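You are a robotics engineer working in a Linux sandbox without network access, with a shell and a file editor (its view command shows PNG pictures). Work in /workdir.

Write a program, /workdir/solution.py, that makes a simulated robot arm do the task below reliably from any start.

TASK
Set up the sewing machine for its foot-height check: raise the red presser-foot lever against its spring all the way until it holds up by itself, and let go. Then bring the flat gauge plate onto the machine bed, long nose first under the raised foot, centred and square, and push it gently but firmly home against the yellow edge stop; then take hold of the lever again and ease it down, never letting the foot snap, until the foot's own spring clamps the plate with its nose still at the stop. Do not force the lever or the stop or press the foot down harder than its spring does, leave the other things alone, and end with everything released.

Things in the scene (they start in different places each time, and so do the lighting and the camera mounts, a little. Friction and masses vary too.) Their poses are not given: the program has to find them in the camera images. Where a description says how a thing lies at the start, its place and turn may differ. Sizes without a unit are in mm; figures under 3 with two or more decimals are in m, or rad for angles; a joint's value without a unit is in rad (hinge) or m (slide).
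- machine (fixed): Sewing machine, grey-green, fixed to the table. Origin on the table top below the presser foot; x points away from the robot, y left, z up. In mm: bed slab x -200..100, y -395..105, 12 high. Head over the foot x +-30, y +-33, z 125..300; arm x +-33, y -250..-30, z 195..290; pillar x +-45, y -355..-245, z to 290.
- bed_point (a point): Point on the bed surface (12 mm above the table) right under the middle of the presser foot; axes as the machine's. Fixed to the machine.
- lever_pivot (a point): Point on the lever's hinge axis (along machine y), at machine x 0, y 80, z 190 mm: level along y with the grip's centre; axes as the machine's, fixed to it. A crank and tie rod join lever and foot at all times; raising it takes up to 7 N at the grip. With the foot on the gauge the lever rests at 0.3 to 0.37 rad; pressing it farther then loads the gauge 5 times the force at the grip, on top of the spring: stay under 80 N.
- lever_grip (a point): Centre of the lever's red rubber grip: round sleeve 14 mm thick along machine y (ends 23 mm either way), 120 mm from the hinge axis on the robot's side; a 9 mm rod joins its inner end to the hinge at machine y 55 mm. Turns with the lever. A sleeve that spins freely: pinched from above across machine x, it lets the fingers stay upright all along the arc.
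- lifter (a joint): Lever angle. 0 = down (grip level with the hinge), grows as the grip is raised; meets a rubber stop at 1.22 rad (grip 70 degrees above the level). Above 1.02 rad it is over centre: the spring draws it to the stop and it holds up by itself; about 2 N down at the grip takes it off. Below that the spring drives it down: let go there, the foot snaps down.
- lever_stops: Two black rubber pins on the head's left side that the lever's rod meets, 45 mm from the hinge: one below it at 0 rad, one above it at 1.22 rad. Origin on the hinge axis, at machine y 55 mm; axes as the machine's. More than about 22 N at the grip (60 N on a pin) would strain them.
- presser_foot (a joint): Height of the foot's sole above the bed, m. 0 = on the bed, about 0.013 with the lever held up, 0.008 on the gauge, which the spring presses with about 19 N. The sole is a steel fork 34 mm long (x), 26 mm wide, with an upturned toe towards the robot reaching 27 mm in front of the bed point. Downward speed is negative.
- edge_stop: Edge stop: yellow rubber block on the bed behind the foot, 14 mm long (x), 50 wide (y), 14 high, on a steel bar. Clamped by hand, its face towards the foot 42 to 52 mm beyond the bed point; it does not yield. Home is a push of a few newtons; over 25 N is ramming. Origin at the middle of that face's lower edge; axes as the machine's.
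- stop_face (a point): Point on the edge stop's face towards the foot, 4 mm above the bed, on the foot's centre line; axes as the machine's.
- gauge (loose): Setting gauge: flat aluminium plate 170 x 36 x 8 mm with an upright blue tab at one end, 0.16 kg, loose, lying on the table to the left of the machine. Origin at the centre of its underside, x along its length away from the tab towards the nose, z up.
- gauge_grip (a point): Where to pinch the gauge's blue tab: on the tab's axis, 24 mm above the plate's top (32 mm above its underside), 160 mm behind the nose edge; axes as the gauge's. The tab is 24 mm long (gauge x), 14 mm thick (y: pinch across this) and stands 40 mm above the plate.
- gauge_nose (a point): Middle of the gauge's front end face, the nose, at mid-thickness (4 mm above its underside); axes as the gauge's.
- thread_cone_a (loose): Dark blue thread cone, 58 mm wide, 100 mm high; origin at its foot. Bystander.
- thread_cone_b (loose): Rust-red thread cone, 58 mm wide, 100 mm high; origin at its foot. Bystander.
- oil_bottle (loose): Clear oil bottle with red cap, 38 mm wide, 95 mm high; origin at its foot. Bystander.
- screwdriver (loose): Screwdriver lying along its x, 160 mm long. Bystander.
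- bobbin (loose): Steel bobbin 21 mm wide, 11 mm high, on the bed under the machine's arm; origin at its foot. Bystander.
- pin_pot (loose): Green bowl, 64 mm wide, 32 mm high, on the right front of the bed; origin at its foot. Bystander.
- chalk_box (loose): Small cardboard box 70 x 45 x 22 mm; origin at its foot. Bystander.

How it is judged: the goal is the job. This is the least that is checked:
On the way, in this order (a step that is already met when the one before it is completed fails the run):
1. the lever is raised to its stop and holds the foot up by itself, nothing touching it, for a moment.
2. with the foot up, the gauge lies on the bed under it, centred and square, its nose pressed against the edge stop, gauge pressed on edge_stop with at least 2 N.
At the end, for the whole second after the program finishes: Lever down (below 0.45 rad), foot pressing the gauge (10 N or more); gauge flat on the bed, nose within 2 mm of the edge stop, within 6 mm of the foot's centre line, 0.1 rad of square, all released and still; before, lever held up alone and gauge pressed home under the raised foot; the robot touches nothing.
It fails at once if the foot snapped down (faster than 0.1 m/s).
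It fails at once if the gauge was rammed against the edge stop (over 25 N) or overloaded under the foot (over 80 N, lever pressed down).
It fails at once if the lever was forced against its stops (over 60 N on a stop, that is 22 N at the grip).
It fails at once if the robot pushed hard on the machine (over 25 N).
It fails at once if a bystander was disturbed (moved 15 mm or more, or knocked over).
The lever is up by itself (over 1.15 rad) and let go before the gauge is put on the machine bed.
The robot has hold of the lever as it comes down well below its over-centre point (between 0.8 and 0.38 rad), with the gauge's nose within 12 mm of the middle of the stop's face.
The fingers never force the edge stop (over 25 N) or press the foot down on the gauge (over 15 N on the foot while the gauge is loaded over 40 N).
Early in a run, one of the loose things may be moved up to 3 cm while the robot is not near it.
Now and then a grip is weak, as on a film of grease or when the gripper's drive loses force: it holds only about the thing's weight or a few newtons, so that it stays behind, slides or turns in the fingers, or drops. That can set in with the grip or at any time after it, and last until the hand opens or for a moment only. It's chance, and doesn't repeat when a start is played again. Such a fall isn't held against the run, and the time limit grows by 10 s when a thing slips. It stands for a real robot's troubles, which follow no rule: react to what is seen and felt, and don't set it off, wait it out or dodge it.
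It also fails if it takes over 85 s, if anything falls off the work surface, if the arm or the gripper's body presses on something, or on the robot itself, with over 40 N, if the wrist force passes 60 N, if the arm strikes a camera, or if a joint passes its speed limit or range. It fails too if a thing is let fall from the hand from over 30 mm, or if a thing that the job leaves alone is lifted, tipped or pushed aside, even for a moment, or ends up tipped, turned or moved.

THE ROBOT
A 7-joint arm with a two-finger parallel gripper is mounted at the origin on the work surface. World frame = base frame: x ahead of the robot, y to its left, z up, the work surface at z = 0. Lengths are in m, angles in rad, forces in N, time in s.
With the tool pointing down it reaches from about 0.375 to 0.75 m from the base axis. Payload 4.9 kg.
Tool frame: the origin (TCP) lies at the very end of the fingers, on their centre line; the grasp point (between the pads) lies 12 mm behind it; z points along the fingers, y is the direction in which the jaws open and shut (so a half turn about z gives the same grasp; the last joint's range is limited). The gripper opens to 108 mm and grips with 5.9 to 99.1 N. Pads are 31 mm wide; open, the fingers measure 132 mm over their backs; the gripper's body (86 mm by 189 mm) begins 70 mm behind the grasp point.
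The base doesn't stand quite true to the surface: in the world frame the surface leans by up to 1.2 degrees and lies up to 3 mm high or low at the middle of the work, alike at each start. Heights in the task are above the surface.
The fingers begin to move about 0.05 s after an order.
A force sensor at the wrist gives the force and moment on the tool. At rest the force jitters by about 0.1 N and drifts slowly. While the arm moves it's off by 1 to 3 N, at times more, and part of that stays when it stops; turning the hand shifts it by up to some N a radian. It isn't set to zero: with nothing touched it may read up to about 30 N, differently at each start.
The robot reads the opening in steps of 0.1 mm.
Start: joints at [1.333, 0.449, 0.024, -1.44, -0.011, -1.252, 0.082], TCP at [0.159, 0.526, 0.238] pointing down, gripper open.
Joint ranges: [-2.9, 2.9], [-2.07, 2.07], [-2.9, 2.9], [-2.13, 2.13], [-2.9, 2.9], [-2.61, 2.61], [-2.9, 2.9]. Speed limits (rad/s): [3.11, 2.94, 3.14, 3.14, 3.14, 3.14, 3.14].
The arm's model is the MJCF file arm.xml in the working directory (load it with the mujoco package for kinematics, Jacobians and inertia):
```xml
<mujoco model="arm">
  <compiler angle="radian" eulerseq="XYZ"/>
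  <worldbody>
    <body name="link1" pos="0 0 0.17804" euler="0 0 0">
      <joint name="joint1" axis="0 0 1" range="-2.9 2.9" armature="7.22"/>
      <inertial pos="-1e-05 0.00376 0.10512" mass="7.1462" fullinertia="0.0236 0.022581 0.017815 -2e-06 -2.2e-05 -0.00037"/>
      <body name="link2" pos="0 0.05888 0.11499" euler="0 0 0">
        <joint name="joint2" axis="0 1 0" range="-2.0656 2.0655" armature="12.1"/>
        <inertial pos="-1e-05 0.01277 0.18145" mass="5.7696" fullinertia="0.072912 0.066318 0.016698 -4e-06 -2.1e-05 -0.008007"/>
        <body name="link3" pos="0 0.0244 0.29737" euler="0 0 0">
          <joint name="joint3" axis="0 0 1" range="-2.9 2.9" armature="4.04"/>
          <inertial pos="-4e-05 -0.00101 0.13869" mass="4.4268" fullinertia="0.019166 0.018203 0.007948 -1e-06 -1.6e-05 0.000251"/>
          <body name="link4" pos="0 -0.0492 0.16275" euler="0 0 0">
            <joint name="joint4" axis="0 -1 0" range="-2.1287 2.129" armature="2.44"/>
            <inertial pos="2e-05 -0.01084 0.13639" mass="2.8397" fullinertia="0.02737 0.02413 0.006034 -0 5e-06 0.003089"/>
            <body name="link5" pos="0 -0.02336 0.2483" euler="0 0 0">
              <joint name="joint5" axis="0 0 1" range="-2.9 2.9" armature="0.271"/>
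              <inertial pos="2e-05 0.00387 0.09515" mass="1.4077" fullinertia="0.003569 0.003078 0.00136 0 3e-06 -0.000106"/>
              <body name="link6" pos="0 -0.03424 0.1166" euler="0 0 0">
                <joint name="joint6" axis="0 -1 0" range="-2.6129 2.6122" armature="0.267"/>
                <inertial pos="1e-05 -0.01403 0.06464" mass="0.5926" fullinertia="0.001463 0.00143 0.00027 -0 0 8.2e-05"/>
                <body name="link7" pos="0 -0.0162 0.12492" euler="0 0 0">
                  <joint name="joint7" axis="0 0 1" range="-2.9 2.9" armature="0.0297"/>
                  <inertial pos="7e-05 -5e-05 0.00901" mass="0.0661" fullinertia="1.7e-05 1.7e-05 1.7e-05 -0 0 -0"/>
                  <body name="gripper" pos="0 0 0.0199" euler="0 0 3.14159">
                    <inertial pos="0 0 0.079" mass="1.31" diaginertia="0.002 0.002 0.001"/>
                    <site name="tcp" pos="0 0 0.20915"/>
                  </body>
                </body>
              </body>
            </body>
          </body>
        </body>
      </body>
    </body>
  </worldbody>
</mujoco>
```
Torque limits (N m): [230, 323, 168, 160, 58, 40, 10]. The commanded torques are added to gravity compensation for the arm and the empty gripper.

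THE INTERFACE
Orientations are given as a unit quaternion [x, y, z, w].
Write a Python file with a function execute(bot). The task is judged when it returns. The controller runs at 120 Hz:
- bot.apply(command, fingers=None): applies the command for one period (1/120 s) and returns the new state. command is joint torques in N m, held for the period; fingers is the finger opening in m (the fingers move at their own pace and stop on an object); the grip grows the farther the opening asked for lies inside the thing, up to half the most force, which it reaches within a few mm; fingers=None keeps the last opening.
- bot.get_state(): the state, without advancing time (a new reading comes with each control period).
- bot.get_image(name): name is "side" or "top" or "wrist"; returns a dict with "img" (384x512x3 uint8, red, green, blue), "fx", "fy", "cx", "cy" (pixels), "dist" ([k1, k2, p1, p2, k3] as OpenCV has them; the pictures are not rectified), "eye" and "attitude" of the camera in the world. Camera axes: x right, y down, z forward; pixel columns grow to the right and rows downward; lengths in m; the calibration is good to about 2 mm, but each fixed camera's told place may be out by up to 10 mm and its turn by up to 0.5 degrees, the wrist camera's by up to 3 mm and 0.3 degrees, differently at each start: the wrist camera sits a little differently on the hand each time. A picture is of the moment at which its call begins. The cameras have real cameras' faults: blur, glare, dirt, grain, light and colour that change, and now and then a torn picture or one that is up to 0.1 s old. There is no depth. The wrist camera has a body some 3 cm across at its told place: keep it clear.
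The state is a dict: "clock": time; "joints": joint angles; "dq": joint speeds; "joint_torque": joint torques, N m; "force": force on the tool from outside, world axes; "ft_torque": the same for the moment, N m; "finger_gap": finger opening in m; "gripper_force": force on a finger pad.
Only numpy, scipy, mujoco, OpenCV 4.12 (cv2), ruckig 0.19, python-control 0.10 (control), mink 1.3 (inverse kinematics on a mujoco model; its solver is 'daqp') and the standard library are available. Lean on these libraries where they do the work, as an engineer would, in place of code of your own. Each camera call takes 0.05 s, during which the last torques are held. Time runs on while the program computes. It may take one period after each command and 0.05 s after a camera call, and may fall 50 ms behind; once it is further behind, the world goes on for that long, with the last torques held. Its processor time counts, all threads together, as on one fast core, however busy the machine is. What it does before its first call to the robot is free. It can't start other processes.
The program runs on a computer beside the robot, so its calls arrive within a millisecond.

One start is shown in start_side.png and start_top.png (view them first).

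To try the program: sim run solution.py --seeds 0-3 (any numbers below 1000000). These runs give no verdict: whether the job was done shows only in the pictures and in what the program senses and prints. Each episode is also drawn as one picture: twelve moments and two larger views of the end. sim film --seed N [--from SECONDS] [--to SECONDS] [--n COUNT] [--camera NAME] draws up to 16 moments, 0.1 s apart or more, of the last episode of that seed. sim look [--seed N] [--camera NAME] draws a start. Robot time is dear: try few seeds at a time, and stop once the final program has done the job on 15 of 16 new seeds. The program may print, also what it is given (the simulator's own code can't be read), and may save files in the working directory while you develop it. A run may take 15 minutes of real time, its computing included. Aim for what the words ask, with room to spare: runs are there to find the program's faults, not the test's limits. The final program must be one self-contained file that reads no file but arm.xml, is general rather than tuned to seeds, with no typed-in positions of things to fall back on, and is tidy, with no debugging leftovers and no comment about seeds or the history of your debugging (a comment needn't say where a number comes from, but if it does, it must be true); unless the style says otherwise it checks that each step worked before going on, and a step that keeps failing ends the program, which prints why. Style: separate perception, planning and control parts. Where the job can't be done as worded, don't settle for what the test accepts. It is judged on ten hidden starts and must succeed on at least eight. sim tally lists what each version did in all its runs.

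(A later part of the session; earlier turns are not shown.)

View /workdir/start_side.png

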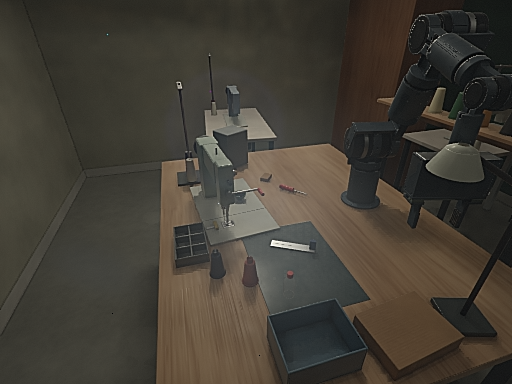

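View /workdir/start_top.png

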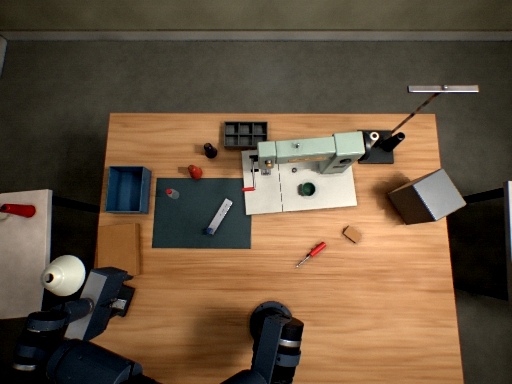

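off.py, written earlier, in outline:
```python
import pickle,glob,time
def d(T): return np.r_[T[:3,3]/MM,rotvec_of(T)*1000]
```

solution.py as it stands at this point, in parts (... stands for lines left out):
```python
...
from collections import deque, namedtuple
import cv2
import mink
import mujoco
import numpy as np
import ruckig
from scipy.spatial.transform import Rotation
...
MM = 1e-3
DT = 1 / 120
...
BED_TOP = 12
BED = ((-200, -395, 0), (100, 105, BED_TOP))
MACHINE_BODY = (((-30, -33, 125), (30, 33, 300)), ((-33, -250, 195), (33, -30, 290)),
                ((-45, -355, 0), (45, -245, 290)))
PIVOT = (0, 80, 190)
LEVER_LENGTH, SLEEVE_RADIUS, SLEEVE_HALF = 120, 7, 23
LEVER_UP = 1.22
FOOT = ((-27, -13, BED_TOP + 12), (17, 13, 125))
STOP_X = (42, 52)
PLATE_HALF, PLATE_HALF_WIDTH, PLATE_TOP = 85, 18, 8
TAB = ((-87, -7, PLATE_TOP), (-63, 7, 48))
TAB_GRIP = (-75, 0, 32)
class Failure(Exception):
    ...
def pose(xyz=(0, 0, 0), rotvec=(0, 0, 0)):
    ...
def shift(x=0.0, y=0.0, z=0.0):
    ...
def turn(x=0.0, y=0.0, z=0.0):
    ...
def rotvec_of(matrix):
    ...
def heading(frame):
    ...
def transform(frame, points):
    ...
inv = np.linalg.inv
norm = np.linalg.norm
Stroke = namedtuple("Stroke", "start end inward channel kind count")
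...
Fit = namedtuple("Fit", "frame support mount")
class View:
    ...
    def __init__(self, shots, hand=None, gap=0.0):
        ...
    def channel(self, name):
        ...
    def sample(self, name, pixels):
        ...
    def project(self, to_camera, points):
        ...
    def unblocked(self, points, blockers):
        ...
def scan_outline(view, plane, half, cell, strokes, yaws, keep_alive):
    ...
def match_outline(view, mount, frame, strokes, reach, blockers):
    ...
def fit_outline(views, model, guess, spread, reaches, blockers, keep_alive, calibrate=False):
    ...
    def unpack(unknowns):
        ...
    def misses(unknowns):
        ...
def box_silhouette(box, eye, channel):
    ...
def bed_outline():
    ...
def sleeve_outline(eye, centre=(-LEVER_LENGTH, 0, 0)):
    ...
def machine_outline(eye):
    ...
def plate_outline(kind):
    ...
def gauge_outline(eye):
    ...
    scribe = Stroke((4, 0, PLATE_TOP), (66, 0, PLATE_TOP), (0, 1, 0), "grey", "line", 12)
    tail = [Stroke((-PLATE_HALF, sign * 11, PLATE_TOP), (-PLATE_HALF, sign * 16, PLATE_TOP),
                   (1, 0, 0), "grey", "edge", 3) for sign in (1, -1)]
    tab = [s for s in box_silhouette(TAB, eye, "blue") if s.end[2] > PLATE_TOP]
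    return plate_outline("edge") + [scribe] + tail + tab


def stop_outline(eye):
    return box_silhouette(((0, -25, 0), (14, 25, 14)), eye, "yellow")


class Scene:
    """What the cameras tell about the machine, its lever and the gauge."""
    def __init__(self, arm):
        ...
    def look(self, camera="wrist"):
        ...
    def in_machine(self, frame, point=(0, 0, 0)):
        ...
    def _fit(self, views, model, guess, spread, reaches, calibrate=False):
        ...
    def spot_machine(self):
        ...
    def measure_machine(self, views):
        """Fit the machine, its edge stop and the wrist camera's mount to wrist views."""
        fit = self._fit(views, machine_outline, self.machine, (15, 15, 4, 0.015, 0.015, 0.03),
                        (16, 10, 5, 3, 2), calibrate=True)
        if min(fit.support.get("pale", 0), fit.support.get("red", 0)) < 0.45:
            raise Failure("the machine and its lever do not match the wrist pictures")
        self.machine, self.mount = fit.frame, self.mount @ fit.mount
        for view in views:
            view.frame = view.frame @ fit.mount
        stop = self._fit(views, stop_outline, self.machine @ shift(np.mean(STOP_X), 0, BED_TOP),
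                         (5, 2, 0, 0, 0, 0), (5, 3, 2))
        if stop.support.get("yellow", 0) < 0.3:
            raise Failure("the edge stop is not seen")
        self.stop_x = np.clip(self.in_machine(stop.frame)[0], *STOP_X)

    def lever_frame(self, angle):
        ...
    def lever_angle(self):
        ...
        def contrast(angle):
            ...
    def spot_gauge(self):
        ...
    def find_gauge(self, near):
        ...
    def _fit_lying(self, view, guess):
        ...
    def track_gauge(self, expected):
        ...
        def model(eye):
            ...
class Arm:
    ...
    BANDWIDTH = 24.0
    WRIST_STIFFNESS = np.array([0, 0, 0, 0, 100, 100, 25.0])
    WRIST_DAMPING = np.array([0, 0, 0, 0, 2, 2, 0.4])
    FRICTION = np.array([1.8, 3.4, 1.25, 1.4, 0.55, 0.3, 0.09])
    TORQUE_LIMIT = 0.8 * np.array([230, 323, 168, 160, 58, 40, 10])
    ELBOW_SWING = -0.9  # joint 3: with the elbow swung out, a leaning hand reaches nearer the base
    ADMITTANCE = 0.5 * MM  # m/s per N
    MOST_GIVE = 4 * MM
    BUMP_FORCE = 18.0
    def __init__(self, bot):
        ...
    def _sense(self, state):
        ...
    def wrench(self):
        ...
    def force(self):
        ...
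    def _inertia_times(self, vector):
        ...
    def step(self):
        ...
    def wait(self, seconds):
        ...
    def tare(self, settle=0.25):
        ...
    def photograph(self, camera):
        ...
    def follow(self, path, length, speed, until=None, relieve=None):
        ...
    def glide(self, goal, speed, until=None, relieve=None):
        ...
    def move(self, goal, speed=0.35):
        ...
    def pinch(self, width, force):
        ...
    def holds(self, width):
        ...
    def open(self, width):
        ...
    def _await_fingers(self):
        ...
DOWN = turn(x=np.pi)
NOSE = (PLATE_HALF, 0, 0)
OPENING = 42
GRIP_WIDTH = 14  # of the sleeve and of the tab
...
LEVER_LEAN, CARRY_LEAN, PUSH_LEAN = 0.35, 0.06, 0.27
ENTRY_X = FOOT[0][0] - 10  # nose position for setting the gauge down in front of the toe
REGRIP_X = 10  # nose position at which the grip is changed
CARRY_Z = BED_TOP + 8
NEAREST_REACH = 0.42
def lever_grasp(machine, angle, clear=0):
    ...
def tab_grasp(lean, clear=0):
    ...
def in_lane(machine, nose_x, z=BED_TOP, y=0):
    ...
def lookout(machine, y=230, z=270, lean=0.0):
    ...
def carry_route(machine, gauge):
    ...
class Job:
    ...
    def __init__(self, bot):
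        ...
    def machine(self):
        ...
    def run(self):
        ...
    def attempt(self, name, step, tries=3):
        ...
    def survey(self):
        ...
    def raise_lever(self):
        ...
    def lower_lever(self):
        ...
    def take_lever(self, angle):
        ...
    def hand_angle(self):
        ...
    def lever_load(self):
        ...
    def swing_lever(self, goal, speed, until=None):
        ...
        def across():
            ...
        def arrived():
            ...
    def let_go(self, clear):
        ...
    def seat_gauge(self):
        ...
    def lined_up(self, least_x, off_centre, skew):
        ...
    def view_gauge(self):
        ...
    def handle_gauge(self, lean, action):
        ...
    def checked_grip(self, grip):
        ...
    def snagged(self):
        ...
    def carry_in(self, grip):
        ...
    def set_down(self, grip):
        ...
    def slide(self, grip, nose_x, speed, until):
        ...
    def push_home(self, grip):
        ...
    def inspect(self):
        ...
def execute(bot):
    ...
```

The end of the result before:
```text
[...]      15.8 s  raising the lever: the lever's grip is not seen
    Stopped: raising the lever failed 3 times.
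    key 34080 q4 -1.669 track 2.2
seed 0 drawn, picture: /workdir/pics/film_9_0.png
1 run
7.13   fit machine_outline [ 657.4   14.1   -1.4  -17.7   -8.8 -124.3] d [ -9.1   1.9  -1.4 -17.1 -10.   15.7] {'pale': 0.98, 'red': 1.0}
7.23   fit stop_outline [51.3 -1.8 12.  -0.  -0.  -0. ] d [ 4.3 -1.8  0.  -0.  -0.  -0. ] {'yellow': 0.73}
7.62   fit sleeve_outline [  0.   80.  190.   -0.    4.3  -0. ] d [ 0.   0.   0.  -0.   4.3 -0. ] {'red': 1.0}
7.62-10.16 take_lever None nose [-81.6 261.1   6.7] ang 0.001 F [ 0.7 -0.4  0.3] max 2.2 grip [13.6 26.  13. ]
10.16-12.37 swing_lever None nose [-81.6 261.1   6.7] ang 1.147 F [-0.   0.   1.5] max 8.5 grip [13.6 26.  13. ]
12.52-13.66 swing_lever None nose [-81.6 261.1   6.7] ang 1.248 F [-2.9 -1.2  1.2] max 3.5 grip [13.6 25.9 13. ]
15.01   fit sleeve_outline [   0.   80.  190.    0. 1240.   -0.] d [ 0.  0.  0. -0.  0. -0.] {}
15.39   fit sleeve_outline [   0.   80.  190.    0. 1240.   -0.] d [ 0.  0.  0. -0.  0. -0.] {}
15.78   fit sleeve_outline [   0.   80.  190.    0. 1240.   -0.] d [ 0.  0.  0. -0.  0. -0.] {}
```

```bash
cd /workdir; cat > show.py <<'E'
import sys
from off import *
L,F=pickle.load(open(f'data/r_{sys.argv[1]}.pkl','rb'))
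if len(sys.argv)>3:
    M=F[-1]['M']
    for r in L[(L[:,0]>float(sys.argv[2]))&(L[:,0]<float(sys.argv[3]))][::int(sys.argv[4])]:
        print(f'{r[0]:.2f}',r[1:4]@M[:3,:3],r[4:7]@M[:3,:3]*100,transform(inv(M),r[7:10]*MM)/MM,r[10:13],r[13:16])
T=[]
for f in F:
    if f['name']=='stop_outline':continue
    for im,fr,K,b in f['views']:
        v=View.__new__(View);v.frame=fr;v.matrix=K
        im=cv2.resize(im,None,fx=2,fy=2,interpolation=cv2.INTER_CUBIC);draw(im,v,f['frame']@(inv(shift(*TAB_GRIP)) if f['name']=='model' else np.eye(4)),globals().get(f['name'],gauge_outline))
        im=im[40:540,340:820].copy();cv2.putText(im,'%.1f'%f['t'],(5,20),0,.7,(255,255,0),2);T.append(im)
T+=[T[0]*0]*(-len(T)%4)
cv2.imwrite('W.png',np.vstack([np.hstack(T[i:i+4]) for i in range(0,len(T),4)])[...,::-1])
E
python show.py 34080 9.2 14.5 8
```

View /workdir/W.png

```text
9.21 [-0.6 -0.2 -0.2] [ 5.8 63.   9.5] [-114.8   85.8  175.8] [-0.1  0.2  0.1] [24.5  0.  19. ]
9.28 [-0.5 -0.1  0. ] [ 5.3 61.3  9.6] [-114.8   85.8  175.8] [-0.1  0.3  0.1] [20.3  0.  19. ]
9.34 [-0.5  0.  -0. ] [ 5.7 61.7  9.8] [-114.8   85.8  175.8] [0.  0.2 0.1] [19.3  0.  19. ]
9.41 [-0.1  0.   0.1] [ 0.1 -0.4 -0.3] [-114.9   85.8  175.8] [0.1 0.2 0.2] [19.1  0.  18. ]
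9.47 [-0.1 -0.1 -0.1] [-0.7  0.8 -0.1] [-115.    85.8  175.7] [0.1 0.2 0.2] [18.4  0.  16.7]
9.54 [ 0.1 -0.  -0.2] [-0.9 -0.3 -0.4] [-114.9   85.8  175.8] [0.1 0.2 0.1] [17.1  0.  15.3]
9.61 [ 0.1 -0.  -0. ] [ 0.3  0.9 -0.3] [-114.9   85.8  175.8] [0.1 0.2 0.1] [15.8  0.  14. ]
9.68 [ 0.2 -0.3 -0.1] [-1.7 -4.7 -0.6] [-114.9   85.9  175.9] [0.  0.1 0.1] [14.5  0.5 13.6]
9.74 [ 0.8 -0.3 -0.2] [ -3.9 -12.9  -2.7] [-114.6   85.9  176.1] [-0.2  0.1 -0.1] [13.9  5.  13.2]
9.81 [ 0.5 -0.2  0.1] [-2.4 -9.9 -2.8] [-114.6   85.9  176. ] [-0.2  0.1 -0.1] [13.6 18.8 13. ]
9.88 [ 0.6 -0.3  0.2] [ -2.2 -14.8  -2.9] [-114.6   85.9  176. ] [-0.2  0.1 -0.1] [13.6 25.6 13. ]
9.94 [ 0.7 -0.4  0.2] [ -6.4 -13.9  -5.1] [-114.6   85.9  176. ] [-0.1  0.1 -0.1] [13.6 25.9 13. ]
10.01 [ 0.7 -0.5  0.2] [ -6.4 -14.5  -4.8] [-114.6   85.9  176. ] [-0.1  0.1 -0.1] [13.6 26.  13. ]
10.07 [ 0.7 -0.5  0.3] [ -8.4 -16.1  -5.6] [-114.6   85.9  176. ] [-0.1  0.1 -0.1] [13.6 26.  13. ]
10.14 [ 0.7 -0.4  0.3] [ -6.2 -15.   -4.7] [-114.6   85.9  176. ] [-0.1  0.1 -0.1] [13.6 26.  13. ]
10.21 [ 1.3 -0.9 -0.4] [-14.2 -23.6  -7.7] [-114.6   85.9  176.1] [-0.1  0.1  0. ] [13.6 26.  13. ]
10.28 [ 2.1 -2.6 -3.8] [-46.2 -23.2 -22.4] [-114.6   86.   177.3] [-0.  -0.   0.2] [13.6 26.  13. ]
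10.34 [ 2.4 -2.1 -4. ] [-37.5 -17.1 -19.4] [-114.6   86.   180.5] [ 0.  -0.   0.2] [13.6 26.  13. ]
10.41 [ 1.8 -1.7 -3.6] [-39.  -14.9 -19.8] [-114.4   86.   185. ] [ 0.2 -0.1  0.2] [13.6 26.  13. ]
10.47 [ 2.3 -1.6 -4.1] [-37.8 -10.8 -19.6] [-114.    86.   189.6] [ 0.2 -0.1  0.2] [13.6 26.  13. ]
10.54 [ 1.9 -2.2 -3.9] [-37.3  -1.3 -19. ] [-113.5   85.9  194.1] [ 0.4 -0.1  0.3] [13.6 25.9 13. ]
10.61 [ 1.7 -2.3 -4.3] [-40.5   3.  -20.3] [-112.8   85.9  198.7] [ 0.5 -0.2  0.3] [13.6 25.9 13. ]
10.68 [ 1.4 -2.3 -3.9] [-35.7  16.8 -18.8] [-111.9   85.9  203.2] [ 0.6 -0.2  0.4] [13.6 25.9 13. ]
10.74 [ 0.4 -2.2 -4.1] [-34.5  31.  -19.1] [-110.8   85.9  207.7] [ 0.7 -0.2  0.4] [13.6 25.9 13. ]
10.81 [-1.2 -2.5 -4.1] [-30.9  44.6 -17.7] [-109.5   85.9  212.1] [ 0.8 -0.2  0.5] [13.6 25.9 13. ]
10.88 [-1.8 -2.2 -4.1] [-33.4  58.6 -18.5] [-108.1   85.9  216.5] [ 0.9 -0.2  0.5] [13.6 25.9 13. ]
10.94 [-2.2 -2.  -4.1] [-29.5  75.  -17.1] [-106.5   85.9  220.8] [ 1.  -0.2  0.5] [13.6 25.9 13. ]
11.01 [-3.6 -1.6 -3.3] [-26.3  95.  -16.5] [-104.8   85.8  225.1] [ 1.1 -0.2  0.5] [13.6 25.9 13. ]
11.07 [-4.5 -1.2 -2.6] [-23.6 111.2 -16.1] [-102.8   85.8  229.3] [ 1.1 -0.2  0.5] [13.6 25.9 13. ]
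11.14 [-6.1 -1.5 -1.4] [-21.5 124.2 -15.2] [-100.7   85.8  233.5] [ 1.1 -0.2  0.5] [13.6 25.9 13. ]
11.21 [-7.2 -0.6 -1.1] [-18.3 136.5 -15.1] [-98.4  85.8 237.7] [ 1.  -0.2  0.4] [13.6 25.9 13. ]
11.28 [-7.8 -1.   0.5] [-13.6 145.3 -12.7] [-95.8  85.8 241.8] [ 0.9 -0.2  0.3] [13.6 25.9 13. ]
11.34 [-8.4 -0.8  1. ] [ -9.9 148.8 -12.1] [-93.1  85.7 245.9] [ 0.7 -0.1  0.2] [13.6 25.9 13. ]
11.41 [-7.6 -0.6  1.2] [ -2.9 142.7  -9.5] [-90.3  85.7 249.8] [ 0.5 -0.1  0. ] [13.6 25.9 13. ]
11.47 [-7.2 -0.4  1.3] [ -0.9 131.7  -8.6] [-87.   85.7 253.9] [ 0.1 -0.1 -0.3] [13.6 25.9 13. ]
11.54 [-7.1 -0.2  2.4] [  3.4 122.5  -7.3] [-83.7  85.6 257.7] [-0.2  0.  -0.5] [13.6 25.9 13. ]
11.61 [-6.8 -0.2  3.2] [ -1.7 108.6  -7.1] [-80.4  85.6 261.3] [-0.5  0.  -0.6] [13.6 25.9 13. ]
11.68 [-5.4 -1.1  3. ] [-12.2  90.7 -10.5] [-77.   85.6 264.7] [-0.7  0.1 -0.6] [13.6 25.9 13. ]
11.74 [-4.2 -0.6  3. ] [ 4.8 76.6 -4.2] [-73.4  85.5 267.9] [-0.8  0.1 -0.6] [13.6 25.9 13. ]
11.81 [-3.9  0.3  2.4] [12.3 59.1 -2.9] [-69.8  85.5 271. ] [-1.   0.2 -0.6] [13.6 25.9 13. ]
11.88 [-3.5 -0.4  1.9] [ 6.3 45.4 -5.5] [-66.1  85.5 273.9] [-1.   0.2 -0.6] [13.6 25.9 13. ]
11.94 [-1.8 -0.2  2.3] [ 4.9 36.1 -6.3] [-62.3  85.5 276.5] [-1.   0.2 -0.6] [13.6 25.9 13. ]
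12.01 [-1.7 -0.5  1.4] [ 0.4 24.4 -7.3] [-58.5  85.5 279.1] [-0.9  0.2 -0.5] [13.6 25.9 13. ]
12.07 [-1.5  0.2  2. ] [ 3.6 16.6 -6.3] [-54.6  85.4 281.4] [-0.9  0.2 -0.5] [13.6 25.9 13. ]
12.14 [-0.8 -0.4  2.1] [-1.5  7.4 -7.8] [-50.5  85.5 283.7] [-0.8  0.2 -0.4] [13.6 26.  13. ]
12.21 [-0.3 -0.6  3.1] [-2.2 -6.  -8.1] [-46.8  85.4 285.5] [-0.8  0.2 -0.4] [13.6 26.  13. ]
12.28 [-0.2  0.2  2.2] [ -3.7 -11.3  -8.6] [-44.6  85.4 286.6] [-0.7  0.2 -0.4] [13.6 26.  13. ]
12.34 [-0.1  0.1  2. ] [  1.3 -10.7  -6.8] [-44.1  85.4 286.8] [-0.6  0.2 -0.4] [13.6 26.  13. ]
12.41 [-0.2 -0.   1.6] [ -1.5 -11.4  -7. ] [-44.1  85.4 286.8] [-0.6  0.2 -0.4] [13.6 26.  13. ]
12.47 [-0.2  0.   1.6] [ -0.7 -11.8  -7.2] [-44.1  85.4 286.8] [-0.6  0.2 -0.4] [13.6 26.  13. ]
12.54 [0.  0.1 1.6] [ -0.  -14.9  -6.9] [-44.2  85.4 286.8] [-0.5  0.2 -0.3] [13.6 26.  13. ]
12.61 [-0.5 -0.2  2.5] [-7.2 -9.9 -9.4] [-44.3  85.4 286.7] [-0.2  0.1 -0.2] [13.6 26.  13. ]
12.68 [-1.  -0.6  3.1] [-11.5  -5.3 -11.1] [-44.   85.5 286.8] [0.1 0.1 0. ] [13.6 26.  13. ]
12.74 [-0.7 -0.9  3.2] [-17.1  -8.5 -13.7] [-43.4  85.5 287.1] [0.1 0.1 0.1] [13.6 26.  13. ]
12.81 [-0.6 -0.6  3. ] [-16.3 -10.  -13.8] [-42.6  85.5 287.5] [0.1 0.  0.1] [13.6 26.  13. ]
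12.88 [-0.3 -1.1  2.6] [-20.5 -12.7 -14.6] [-41.8  85.5 287.8] [0.  0.  0.1] [13.6 26.  13. ]
12.94 [-0.  -1.4  2.6] [-22.7 -14.9 -15.4] [-41.1  85.5 288.2] [-0.   0.   0.1] [13.6 26.  13. ]
13.01 [ 0.3 -1.7  2.1] [-24.5 -16.3 -16.4] [-40.3  85.5 288.5] [-0.   0.   0.1] [13.6 26.  13. ]
13.07 [ 0.5 -1.3  2.3] [-24.5 -18.8 -16.6] [-39.6  85.5 288.8] [-0.   0.   0.1] [13.6 26.  13. ]
13.14 [ 0.3 -1.6  2.3] [-27.6 -18.9 -17.3] [-38.8  85.5 289.1] [-0.   0.   0.1] [13.6 26.  13. ]
13.21 [ 0.4 -1.5  2. ] [-28.7 -19.5 -17.1] [-38.1  85.5 289.4] [-0.   0.   0.1] [13.6 26.  13. ]
13.28 [ 0.5 -1.6  1.1] [-29.3 -20.9 -17.7] [-37.3  85.5 289.7] [-0.1 -0.   0.1] [13.6 26.  13. ]
13.34 [ 0.4 -1.8  1.6] [-30.5 -21.4 -17.8] [-36.6  85.5 290. ] [-0.1  0.   0.1] [13.6 26.  13. ]
13.41 [ 0.7 -1.8  1.2] [-31.7 -22.8 -18.2] [-35.8  85.5 290.2] [-0.1  0.   0.1] [13.6 26.  13. ]
13.47 [-0.4 -1.4  1.7] [-27.3  -9.2 -17.2] [-35.2  85.5 290.5] [ 0.  -0.   0.1] [13.6 26.  13. ]
13.54 [-1.5 -1.2  1.3] [-27.4  13.8 -17.6] [-34.8  85.5 290.6] [ 0.4 -0.1  0.2] [13.6 25.9 13. ]
13.61 [-2.5 -1.2  1.8] [-23.5  33.5 -16.4] [-34.5  85.5 290.7] [ 0.7 -0.1  0.4] [13.6 25.9 13. ]
13.68 [-2.5 -1.   1.4] [-16.9  40.9 -13.1] [-34.4  85.5 290.7] [ 0.9 -0.1  0.4] [13.6 25.9 42. ]
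13.74 [-0.6 -0.1 -0.2] [-3.6  8.1 -1.9] [-34.3  85.5 290.8] [ 0.8 -0.1  0.4] [15.1  0.  42. ]
13.81 [-0.  -0.1 -0. ] [ 0.3 -0.9  0.2] [-33.8  85.6 290.9] [ 0.4 -0.2  0.2] [21.7  0.  42. ]
13.88 [-0.1  0.2 -0. ] [ 0.1 -0.7 -0. ] [-33.7  85.6 291. ] [ 0.2 -0.2  0.2] [30.  0. 42.]
13.94 [-0.1  0.2 -0. ] [ 0.2 -0.  -0.2] [-33.7  85.6 291. ] [ 0.2 -0.1  0.1] [38.1  0.  42. ]
14.01 [-0.2  0.3  0. ] [ 0.9  1.  -0.4] [-33.6  85.5 291. ] [ 0.2 -0.1  0.2] [41.  0. 42.]
14.07 [ 0.3  0.5 -0.5] [-0.7  0.1 -0.3] [-33.5  85.8 291.9] [-0.3 -0.3  0.2] [41.8  0.  42. ]
14.14 [ 0.5  0.6 -1.5] [1.6 0.  0.1] [-34.5  86.2 295.5] [-0.6 -0.6  0.1] [41.9  0.  42. ]
14.21 [ 0.4  0.3 -0.9] [ 0.4 -0.2  0.4] [-37.1  86.1 302.5] [-0.5 -0.5 -0.1] [42.  0. 42.]
14.28 [ 0.3 -0.4 -0.9] [0.  0.4 0.3] [-40.5  85.9 311.6] [-0.4 -0.4 -0.1] [42.  0. 42.]
14.34 [0.1 0.3 0.3] [-0.8 -0.7 -0.1] [-44.2  85.8 321.2] [-0.3 -0.3 -0.1] [42.  0. 42.]
14.41 [ 0.5 -0.5  0.5] [-0.5 -0.4 -1. ] [-47.3  85.7 329.6] [-0.2 -0.2 -0. ] [42.  0. 42.]
14.47 [-0.2  0.1  1.2] [ 0.1 -0.3 -0.1] [-49.5  85.6 335.4] [-0.1 -0.1 -0. ] [42.  0. 42.]
```

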